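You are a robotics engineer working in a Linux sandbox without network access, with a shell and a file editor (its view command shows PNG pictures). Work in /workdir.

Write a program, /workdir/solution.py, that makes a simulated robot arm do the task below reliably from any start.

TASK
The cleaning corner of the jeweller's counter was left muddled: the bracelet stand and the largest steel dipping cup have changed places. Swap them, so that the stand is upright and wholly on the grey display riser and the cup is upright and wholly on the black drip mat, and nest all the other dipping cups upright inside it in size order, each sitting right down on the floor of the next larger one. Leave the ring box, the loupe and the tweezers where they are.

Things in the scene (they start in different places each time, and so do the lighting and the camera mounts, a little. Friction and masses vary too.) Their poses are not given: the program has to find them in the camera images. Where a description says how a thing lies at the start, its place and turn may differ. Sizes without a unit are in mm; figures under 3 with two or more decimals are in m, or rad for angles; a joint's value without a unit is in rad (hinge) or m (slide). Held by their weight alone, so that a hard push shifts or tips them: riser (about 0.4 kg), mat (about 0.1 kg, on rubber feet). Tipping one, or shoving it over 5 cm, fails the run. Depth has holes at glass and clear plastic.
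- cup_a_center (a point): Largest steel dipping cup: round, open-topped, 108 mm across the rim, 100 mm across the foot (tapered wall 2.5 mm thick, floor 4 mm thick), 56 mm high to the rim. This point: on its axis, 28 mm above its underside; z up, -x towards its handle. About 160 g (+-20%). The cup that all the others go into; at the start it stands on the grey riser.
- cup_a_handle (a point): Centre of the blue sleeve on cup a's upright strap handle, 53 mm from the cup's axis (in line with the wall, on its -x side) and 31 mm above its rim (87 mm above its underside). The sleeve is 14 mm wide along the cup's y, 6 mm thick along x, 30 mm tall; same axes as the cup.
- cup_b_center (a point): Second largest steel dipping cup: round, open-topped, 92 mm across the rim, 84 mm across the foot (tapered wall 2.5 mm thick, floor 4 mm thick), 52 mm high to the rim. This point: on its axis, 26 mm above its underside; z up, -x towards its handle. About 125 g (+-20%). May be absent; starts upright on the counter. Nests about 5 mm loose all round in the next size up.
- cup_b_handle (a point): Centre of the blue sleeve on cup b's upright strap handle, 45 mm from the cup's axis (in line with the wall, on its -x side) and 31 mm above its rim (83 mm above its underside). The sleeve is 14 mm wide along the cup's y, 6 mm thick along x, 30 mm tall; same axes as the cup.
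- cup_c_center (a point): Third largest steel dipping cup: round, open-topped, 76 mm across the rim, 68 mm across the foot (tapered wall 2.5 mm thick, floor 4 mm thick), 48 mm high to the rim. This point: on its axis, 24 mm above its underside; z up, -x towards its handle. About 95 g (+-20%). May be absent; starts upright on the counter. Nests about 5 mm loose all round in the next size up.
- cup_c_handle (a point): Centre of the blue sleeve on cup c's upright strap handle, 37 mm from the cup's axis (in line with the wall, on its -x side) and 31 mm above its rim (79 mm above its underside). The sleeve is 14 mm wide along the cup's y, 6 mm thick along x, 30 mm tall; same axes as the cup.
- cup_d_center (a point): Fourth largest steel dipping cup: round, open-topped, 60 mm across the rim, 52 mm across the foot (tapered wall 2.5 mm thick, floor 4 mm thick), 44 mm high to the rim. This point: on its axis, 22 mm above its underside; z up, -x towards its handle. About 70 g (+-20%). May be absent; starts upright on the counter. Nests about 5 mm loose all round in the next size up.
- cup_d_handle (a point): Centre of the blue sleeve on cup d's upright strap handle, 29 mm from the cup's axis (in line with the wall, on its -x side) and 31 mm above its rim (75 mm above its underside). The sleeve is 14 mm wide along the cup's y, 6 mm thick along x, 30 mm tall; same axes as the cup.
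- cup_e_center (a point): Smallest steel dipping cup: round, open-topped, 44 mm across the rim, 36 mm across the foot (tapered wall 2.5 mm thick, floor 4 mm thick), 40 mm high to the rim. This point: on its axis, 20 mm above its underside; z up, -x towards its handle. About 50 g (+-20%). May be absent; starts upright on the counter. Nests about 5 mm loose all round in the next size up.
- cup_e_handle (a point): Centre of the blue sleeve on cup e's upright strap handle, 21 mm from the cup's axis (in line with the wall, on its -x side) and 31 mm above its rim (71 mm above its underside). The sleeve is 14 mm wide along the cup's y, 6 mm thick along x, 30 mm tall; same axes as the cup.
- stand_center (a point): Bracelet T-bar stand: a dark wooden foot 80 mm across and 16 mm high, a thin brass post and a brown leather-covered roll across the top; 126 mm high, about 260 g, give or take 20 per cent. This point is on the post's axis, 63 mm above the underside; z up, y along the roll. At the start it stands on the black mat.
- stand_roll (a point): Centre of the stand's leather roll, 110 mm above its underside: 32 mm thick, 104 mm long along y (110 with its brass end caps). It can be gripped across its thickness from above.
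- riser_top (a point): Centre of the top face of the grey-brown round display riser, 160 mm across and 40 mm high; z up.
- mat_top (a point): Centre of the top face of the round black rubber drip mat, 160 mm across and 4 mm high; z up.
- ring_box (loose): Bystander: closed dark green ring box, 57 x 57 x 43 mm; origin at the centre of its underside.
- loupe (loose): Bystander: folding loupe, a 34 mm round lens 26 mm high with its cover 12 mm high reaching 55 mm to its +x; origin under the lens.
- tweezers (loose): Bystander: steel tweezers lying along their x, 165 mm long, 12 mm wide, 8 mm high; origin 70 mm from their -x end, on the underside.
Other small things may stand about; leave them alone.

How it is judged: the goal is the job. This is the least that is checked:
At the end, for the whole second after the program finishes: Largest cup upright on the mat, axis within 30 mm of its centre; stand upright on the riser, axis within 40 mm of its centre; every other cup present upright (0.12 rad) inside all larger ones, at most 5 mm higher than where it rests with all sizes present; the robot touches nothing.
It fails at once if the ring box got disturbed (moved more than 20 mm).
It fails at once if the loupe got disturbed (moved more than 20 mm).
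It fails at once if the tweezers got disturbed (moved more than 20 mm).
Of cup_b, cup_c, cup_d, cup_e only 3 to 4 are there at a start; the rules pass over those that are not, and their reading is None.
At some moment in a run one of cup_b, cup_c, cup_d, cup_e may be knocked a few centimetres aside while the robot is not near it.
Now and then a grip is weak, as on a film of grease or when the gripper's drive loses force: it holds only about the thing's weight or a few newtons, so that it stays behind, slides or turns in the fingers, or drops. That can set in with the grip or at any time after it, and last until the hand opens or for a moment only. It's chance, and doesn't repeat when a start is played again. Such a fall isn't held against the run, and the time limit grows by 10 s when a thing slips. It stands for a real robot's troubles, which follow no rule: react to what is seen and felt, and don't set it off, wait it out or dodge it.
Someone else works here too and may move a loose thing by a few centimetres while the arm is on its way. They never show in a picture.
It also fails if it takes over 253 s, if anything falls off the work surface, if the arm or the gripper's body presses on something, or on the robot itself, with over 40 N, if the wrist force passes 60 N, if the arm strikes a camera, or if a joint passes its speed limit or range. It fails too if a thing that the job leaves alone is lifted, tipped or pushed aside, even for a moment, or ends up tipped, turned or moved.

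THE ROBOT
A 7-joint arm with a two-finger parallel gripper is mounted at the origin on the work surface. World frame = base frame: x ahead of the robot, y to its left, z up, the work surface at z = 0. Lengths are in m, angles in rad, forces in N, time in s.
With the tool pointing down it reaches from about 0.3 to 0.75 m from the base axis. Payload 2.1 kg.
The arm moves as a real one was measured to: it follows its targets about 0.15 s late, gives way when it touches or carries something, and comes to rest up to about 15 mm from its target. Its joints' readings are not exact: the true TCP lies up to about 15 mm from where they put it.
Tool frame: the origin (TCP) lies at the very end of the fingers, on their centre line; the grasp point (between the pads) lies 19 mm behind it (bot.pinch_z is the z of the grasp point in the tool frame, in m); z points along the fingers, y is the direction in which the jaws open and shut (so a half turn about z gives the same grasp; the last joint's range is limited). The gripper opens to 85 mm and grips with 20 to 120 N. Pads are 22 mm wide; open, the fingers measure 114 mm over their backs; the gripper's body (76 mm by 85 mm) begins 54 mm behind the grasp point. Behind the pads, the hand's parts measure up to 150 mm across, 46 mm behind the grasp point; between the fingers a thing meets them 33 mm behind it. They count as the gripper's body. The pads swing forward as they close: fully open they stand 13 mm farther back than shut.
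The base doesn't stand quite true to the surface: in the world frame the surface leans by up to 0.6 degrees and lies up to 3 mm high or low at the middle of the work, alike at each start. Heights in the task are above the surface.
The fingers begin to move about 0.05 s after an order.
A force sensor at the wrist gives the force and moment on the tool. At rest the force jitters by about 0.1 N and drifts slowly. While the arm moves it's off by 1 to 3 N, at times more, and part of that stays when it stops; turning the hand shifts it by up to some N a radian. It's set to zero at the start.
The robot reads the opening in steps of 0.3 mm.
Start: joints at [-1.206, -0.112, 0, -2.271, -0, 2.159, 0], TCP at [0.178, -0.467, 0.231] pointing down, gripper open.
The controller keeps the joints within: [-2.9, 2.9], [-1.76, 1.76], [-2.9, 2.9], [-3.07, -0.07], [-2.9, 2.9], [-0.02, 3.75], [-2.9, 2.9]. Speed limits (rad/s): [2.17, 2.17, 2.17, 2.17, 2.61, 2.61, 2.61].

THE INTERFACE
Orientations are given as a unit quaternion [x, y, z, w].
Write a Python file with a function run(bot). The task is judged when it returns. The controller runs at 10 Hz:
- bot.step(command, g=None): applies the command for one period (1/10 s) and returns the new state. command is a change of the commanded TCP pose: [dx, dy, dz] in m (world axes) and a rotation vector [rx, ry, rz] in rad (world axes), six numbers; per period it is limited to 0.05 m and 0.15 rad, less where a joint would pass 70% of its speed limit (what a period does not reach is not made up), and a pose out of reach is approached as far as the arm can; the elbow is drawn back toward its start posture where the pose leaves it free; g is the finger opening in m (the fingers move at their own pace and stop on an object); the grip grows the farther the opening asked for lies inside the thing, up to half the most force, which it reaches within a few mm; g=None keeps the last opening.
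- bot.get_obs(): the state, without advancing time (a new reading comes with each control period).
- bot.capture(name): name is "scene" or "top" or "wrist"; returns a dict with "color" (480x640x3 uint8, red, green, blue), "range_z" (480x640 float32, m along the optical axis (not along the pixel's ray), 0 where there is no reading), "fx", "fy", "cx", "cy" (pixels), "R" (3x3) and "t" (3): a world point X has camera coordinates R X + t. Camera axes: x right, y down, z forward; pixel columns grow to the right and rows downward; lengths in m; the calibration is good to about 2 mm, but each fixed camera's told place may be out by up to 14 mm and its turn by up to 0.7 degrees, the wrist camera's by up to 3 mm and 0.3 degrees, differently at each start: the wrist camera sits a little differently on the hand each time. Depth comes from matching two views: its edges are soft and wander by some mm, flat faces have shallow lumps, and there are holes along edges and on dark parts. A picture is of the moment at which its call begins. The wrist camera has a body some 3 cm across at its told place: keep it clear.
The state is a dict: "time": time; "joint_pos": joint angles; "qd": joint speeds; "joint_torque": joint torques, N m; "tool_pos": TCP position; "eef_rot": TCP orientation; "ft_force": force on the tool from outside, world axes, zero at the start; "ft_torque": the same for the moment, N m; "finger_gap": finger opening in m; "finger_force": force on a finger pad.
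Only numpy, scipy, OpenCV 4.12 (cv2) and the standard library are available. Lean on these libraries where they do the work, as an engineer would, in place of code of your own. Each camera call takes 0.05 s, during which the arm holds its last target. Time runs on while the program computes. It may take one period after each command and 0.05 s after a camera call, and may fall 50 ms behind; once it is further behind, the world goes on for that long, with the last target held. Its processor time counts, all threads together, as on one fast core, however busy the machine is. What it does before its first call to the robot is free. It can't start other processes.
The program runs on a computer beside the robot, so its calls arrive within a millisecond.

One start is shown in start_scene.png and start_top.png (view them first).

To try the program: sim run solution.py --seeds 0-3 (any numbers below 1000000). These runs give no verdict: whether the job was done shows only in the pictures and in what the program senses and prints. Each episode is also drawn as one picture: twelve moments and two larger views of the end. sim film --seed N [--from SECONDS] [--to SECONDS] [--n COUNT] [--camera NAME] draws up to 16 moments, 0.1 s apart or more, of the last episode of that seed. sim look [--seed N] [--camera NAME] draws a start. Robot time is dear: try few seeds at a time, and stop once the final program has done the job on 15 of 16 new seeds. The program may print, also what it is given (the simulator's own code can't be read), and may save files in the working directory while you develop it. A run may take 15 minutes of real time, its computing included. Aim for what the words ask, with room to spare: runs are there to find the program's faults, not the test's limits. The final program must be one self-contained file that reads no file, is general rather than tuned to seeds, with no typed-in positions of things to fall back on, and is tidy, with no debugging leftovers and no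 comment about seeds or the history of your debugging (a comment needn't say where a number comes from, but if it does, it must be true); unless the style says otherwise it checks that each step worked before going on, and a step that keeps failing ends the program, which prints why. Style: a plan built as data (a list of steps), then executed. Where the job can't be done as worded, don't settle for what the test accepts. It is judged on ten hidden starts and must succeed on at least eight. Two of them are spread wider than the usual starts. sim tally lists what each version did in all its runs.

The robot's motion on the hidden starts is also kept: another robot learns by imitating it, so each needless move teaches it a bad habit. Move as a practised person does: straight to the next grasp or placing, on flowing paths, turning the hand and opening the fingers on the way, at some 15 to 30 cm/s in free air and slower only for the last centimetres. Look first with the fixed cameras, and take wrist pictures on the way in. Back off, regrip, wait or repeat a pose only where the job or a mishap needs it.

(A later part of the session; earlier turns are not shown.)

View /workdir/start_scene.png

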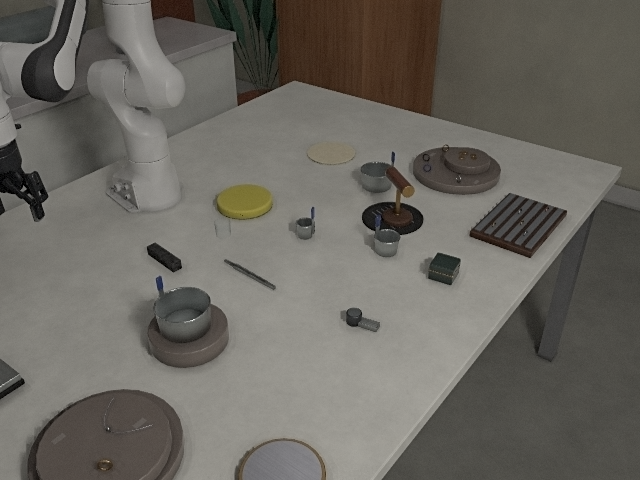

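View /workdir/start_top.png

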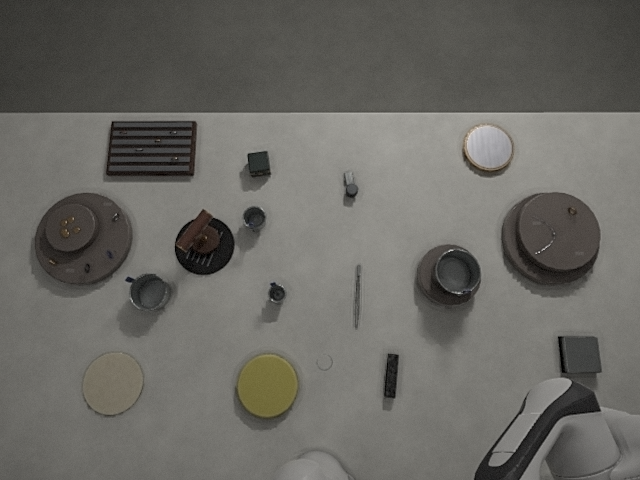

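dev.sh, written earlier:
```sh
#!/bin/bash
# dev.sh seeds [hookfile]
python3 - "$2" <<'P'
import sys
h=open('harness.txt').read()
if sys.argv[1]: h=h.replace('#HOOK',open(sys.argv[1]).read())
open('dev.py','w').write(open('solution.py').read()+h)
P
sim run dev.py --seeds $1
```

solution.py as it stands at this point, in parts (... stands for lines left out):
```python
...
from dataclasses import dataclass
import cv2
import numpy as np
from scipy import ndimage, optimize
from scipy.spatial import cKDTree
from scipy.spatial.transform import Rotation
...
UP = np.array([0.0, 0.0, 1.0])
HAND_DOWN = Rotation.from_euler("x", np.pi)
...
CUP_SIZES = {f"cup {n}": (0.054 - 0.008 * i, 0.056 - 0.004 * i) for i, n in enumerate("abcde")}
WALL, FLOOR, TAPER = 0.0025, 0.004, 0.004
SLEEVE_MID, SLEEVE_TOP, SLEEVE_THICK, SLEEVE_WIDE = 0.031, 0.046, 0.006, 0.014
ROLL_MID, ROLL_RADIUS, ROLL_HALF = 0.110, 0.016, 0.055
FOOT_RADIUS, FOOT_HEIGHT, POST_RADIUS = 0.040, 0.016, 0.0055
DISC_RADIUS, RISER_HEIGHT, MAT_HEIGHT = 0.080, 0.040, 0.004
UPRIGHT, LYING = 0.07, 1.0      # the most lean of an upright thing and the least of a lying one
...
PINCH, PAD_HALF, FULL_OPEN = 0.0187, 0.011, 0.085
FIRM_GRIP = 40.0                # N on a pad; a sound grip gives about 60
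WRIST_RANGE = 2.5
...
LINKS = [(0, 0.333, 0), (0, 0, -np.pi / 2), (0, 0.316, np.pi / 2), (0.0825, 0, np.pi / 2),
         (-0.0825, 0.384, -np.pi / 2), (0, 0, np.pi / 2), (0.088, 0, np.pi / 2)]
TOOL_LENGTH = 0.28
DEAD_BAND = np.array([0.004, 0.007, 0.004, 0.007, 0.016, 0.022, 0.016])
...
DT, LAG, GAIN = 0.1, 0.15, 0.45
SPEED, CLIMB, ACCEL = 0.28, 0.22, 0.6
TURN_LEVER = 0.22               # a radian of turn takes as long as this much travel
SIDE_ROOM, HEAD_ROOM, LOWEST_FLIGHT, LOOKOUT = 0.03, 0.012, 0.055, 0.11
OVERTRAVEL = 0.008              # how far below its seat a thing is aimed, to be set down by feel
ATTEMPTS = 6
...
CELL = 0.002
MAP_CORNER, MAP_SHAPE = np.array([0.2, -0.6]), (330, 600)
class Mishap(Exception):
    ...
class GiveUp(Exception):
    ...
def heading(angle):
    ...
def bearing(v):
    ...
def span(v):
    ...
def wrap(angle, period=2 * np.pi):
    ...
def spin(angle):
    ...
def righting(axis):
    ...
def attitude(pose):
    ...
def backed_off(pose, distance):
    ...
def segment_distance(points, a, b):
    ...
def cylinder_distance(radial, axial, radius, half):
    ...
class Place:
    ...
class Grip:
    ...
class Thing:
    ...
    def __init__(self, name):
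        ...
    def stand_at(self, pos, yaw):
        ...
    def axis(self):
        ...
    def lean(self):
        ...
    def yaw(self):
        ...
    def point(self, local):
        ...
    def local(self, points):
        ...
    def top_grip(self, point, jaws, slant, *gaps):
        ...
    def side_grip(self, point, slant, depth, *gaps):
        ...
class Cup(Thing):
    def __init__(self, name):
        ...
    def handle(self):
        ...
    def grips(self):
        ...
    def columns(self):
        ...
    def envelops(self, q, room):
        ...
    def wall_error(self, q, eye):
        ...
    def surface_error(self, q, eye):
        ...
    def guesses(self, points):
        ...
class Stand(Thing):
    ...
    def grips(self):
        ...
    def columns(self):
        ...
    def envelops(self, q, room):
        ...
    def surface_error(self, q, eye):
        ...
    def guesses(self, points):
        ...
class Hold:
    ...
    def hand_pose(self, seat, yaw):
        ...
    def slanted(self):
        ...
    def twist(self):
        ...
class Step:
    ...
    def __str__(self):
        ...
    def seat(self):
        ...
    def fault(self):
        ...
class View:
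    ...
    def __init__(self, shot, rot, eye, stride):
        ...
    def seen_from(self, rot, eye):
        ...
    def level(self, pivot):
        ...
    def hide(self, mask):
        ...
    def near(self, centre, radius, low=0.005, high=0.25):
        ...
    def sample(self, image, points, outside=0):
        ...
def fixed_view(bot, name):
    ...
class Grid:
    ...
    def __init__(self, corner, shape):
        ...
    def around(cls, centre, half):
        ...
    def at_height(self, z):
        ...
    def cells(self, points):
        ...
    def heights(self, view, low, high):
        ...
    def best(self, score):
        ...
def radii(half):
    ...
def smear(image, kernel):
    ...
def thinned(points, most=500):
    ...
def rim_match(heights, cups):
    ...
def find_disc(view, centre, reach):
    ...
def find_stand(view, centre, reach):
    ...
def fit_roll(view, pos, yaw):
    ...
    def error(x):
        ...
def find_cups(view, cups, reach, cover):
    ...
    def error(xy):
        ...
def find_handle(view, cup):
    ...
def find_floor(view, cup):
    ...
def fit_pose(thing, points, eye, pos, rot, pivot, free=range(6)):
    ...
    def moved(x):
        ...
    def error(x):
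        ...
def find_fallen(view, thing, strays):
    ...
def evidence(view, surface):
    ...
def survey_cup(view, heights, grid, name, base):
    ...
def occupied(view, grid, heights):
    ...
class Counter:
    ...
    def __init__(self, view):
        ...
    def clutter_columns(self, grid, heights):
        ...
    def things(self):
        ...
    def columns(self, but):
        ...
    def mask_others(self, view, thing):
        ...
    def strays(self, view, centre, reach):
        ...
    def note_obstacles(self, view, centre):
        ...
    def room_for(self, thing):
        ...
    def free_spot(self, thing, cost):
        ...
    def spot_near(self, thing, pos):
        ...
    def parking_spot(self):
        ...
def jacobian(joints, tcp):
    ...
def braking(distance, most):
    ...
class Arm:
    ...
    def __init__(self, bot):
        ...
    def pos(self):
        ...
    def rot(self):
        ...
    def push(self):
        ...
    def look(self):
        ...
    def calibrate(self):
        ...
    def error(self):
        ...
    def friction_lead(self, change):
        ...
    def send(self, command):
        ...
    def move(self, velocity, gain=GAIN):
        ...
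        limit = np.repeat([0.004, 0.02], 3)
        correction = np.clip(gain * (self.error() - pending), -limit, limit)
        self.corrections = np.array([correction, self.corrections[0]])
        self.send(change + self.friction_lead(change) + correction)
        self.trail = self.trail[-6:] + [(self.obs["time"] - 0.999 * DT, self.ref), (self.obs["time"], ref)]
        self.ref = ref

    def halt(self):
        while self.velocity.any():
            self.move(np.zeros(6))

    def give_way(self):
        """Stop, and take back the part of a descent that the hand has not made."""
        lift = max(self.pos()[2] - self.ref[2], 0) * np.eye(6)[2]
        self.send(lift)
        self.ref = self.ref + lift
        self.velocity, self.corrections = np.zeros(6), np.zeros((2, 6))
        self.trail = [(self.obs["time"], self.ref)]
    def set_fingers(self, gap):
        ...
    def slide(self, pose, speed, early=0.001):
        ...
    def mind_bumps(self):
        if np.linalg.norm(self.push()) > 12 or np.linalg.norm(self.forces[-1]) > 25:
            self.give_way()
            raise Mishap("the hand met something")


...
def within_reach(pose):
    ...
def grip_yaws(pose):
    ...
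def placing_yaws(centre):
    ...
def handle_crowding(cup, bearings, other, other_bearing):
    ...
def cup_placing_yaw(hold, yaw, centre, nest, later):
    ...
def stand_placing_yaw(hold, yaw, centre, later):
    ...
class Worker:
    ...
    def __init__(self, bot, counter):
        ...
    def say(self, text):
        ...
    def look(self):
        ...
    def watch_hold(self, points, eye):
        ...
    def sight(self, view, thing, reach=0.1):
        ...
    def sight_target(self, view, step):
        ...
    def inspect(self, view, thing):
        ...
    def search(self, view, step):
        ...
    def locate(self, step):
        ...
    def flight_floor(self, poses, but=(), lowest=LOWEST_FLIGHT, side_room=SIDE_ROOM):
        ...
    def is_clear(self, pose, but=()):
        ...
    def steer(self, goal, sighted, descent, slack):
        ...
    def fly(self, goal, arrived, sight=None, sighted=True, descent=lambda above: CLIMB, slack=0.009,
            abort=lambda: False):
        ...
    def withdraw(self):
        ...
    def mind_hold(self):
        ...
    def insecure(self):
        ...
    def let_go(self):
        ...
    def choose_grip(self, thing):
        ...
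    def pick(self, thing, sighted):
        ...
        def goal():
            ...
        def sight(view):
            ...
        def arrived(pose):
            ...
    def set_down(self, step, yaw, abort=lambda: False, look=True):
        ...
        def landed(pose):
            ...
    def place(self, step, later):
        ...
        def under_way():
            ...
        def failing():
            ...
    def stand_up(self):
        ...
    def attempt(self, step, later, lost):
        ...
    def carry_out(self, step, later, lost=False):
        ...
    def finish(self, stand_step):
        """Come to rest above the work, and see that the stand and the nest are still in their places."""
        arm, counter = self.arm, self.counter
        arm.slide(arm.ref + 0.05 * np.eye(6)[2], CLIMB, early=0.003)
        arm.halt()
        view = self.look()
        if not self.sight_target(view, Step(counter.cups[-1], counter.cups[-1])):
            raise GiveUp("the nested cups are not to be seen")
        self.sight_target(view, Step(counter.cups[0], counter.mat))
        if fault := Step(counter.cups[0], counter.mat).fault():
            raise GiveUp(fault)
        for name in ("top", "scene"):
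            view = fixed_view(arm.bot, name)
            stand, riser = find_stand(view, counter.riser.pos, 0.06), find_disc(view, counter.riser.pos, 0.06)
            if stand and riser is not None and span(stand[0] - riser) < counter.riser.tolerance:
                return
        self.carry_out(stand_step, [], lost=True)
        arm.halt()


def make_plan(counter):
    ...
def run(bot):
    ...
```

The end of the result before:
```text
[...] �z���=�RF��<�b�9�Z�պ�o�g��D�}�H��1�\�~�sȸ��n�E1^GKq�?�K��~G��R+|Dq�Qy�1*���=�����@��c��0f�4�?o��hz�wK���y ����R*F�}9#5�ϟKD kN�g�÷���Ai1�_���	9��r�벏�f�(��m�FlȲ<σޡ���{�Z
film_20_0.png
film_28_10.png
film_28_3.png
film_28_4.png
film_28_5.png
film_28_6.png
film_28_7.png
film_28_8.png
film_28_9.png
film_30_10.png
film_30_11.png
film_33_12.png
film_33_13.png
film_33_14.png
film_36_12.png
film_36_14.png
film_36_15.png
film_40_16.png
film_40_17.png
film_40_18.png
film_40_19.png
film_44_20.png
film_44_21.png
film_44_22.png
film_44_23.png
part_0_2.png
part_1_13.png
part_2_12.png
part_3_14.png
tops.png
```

```bash
cd /workdir && for f in $(grep -I -l "stopped: the cup e has fallen" /tmp/bash_jobs.*/*/stdout); do echo $f; grep -I -v "^ *[0-9.]* s .*done" $f | cut -c1-260 | tail -60; done | head -90
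```

View /workdir/pics/film_44_22.png

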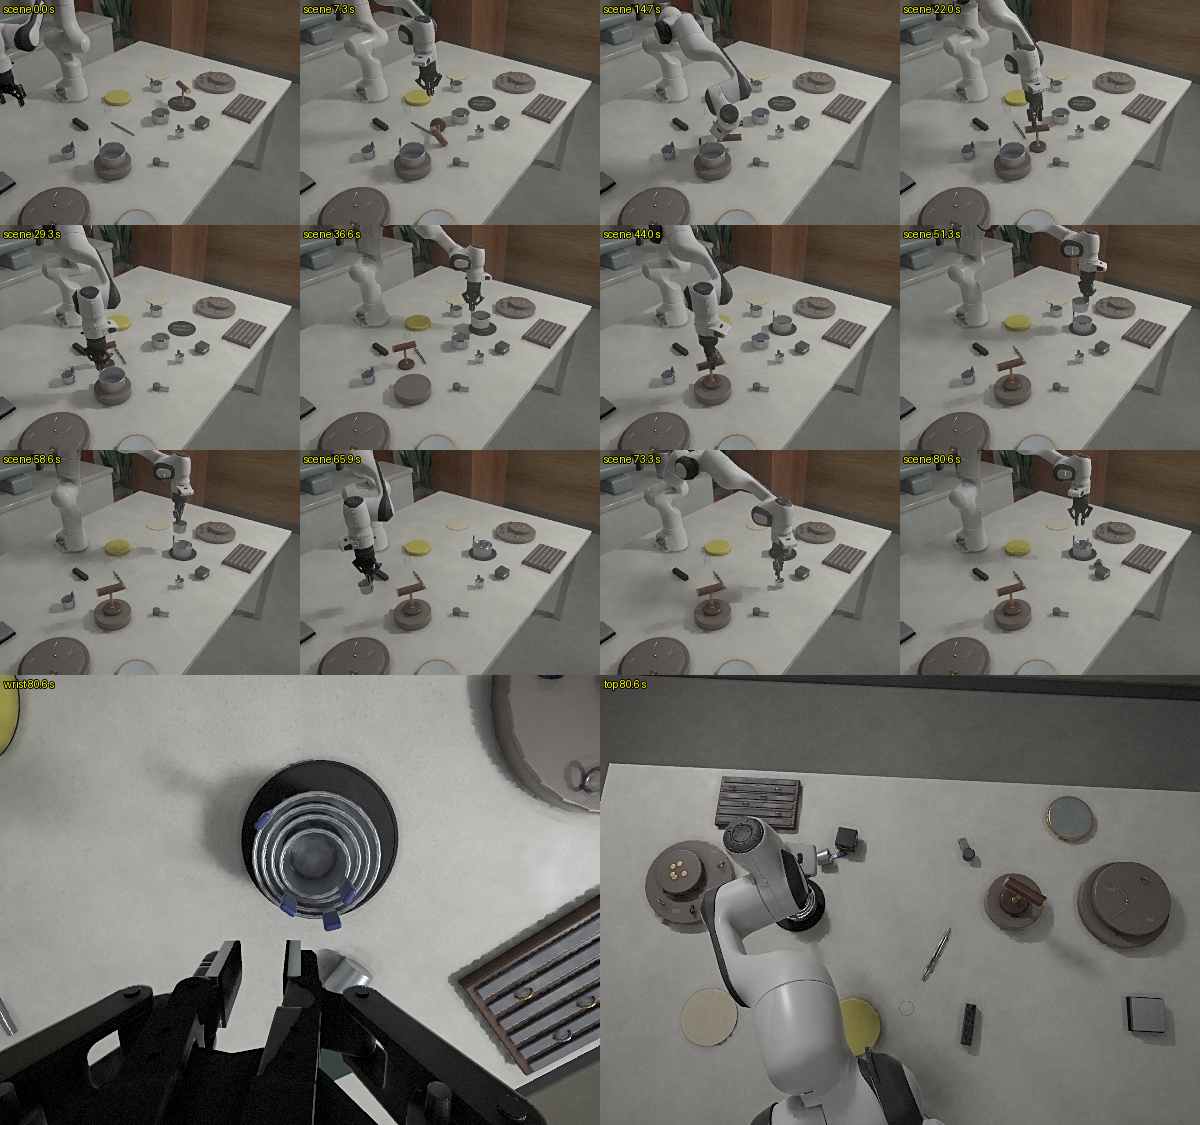

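```bash
cd /workdir && python3 - <<'P'
s=open('solution.py').read()
def rep(a,b):
    global s
    assert s.count(a)==1,a
    s=s.replace(a,b)
rep('''    def halt(self):
        while self.velocity.any():
''','''    def halt(self):
        """Come to rest: at once on the way down, or else gently."""
        if self.velocity[2] < 0:
            self.give_way()
        while self.velocity.any():
''')
rep('''        if np.linalg.norm(self.push()) > 12 or np.linalg.norm(self.forces[-1]) > 25:
''','''        force = np.linalg.norm(self.forces[-1])
        if min(np.linalg.norm(self.push()), force + 3) > 12 or force > 25:
''')
rep('''        arm.slide(arm.ref + 0.05 * np.eye(6)[2], CLIMB, early=0.003)
''','''        arm.slide(np.r_[arm.ref[:2], max(arm.ref[2] + 0.05, 0.16)], CLIMB, early=0.003)
''')
open('solution.py','w').write(s)
P
ls -t data | grep r_ | head -5; cat plot.py; python3 -m pyflakes solution.py 2>&1 | head; awk 'length>120' solution.py | wc -l; ./dev.sh 100-101 2>&1 | cut -c1-250
```

```text
r_221405034
r_221398094
r_221382960
r_221379821
r_221200187
from lg import *
ims=[]
for d in sys.argv[1:]:
    L=load(d); t=np.array([o['time'] for o in L]); P=np.array([o['tool_pos'] for o in L]); V=np.diff(P,axis=0)/np.diff(t)[:,None]
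    im=np.full((420,2000,3),255,'u1'); k=1980/t[-1]
    for y in (.1,.2,.3): cv2.line(im,(0,int(410-y*1200)),(2000,int(410-y*1200)),(220,220,220))
    for s in range(0,int(t[-1]),5): cv2.putText(im,str(s),(int(s*k),12),0,.4,(0,0,0))
    def ln(t,y,c): cv2.polylines(im,[np.c_[t*k,410-y*1200].astype(np.int32)],0,c,1,cv2.LINE_AA)
    ln(t,P[:,2],(255,0,0)); ln(t[1:],np.linalg.norm(V,axis=1),(0,0,255)); ln(t,np.array([o['finger_gap'] for o in L]),(0,150,0)); ln(t,np.array([o['ref'][5] for o in L])*.04+.2,(150,150,150))
    ims.append(im); print('max cpu',max(o['cpu'] for o in L[1:]))
cv2.imwrite('pics/d.png',np.vstack(ims))
0
seed 100: ran (56.53 s, 0.38 s of it while the program computed)
  peaks (forces smoothed over 0.04 s; joint_speed as a share of its limit): {'wrist_N': 9.4, 'joint_speed': 0.63}; upsets: ['cup_e knocked at 7.3 s']
  printed:
    plan: stand to a free spot; cup a to mat; stand to riser; cup b to cup a; cup c to cup b; cup d to cup c; cup e to cup d
      8.2 s  stand to a free spot: done
     16.3 s  cup a to mat: done
     23.2 s  stand to riser: done
     30.7 s  cup b to cup a: done
     40.8 s  cup c to cup b: done
     47.5 s  cup d to cup c: done
     54.4 s  cup e to cup d: done
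     55.1 s  all in place
    data/r_221626716
seed 101: ran (47.98 s, 0.38 s of it while the program computed)
  peaks (forces smoothed over 0.04 s; joint_speed as a share of its limit): {'wrist_N': 21.67, 'joint_speed': 0.45}; upsets: ['cup_c knocked at 29.5 s']
  printed:
    plan: stand to a free spot; cup a to mat; stand to riser; cup c to cup a; cup d to cup c; cup e to cup d
      8.6 s  stand to a free spot: done
     15.8 s  cup a to mat: done
     22.0 s  stand to riser: done
     28.8 s  cup c to cup a: done
     37.9 s  cup d to cup c: done
     43.2 s  cup e to cup d: the cup e caught on something 83 mm above its seat
     45.8 s  cup e to cup d: done
     46.6 s  all in place
    data/r_221594444
seed 100 drawn, picture: /workdir/pics/film_46_100.png
seed 101 drawn, picture: /workdir/pics/film_46_101.png
2 run
```

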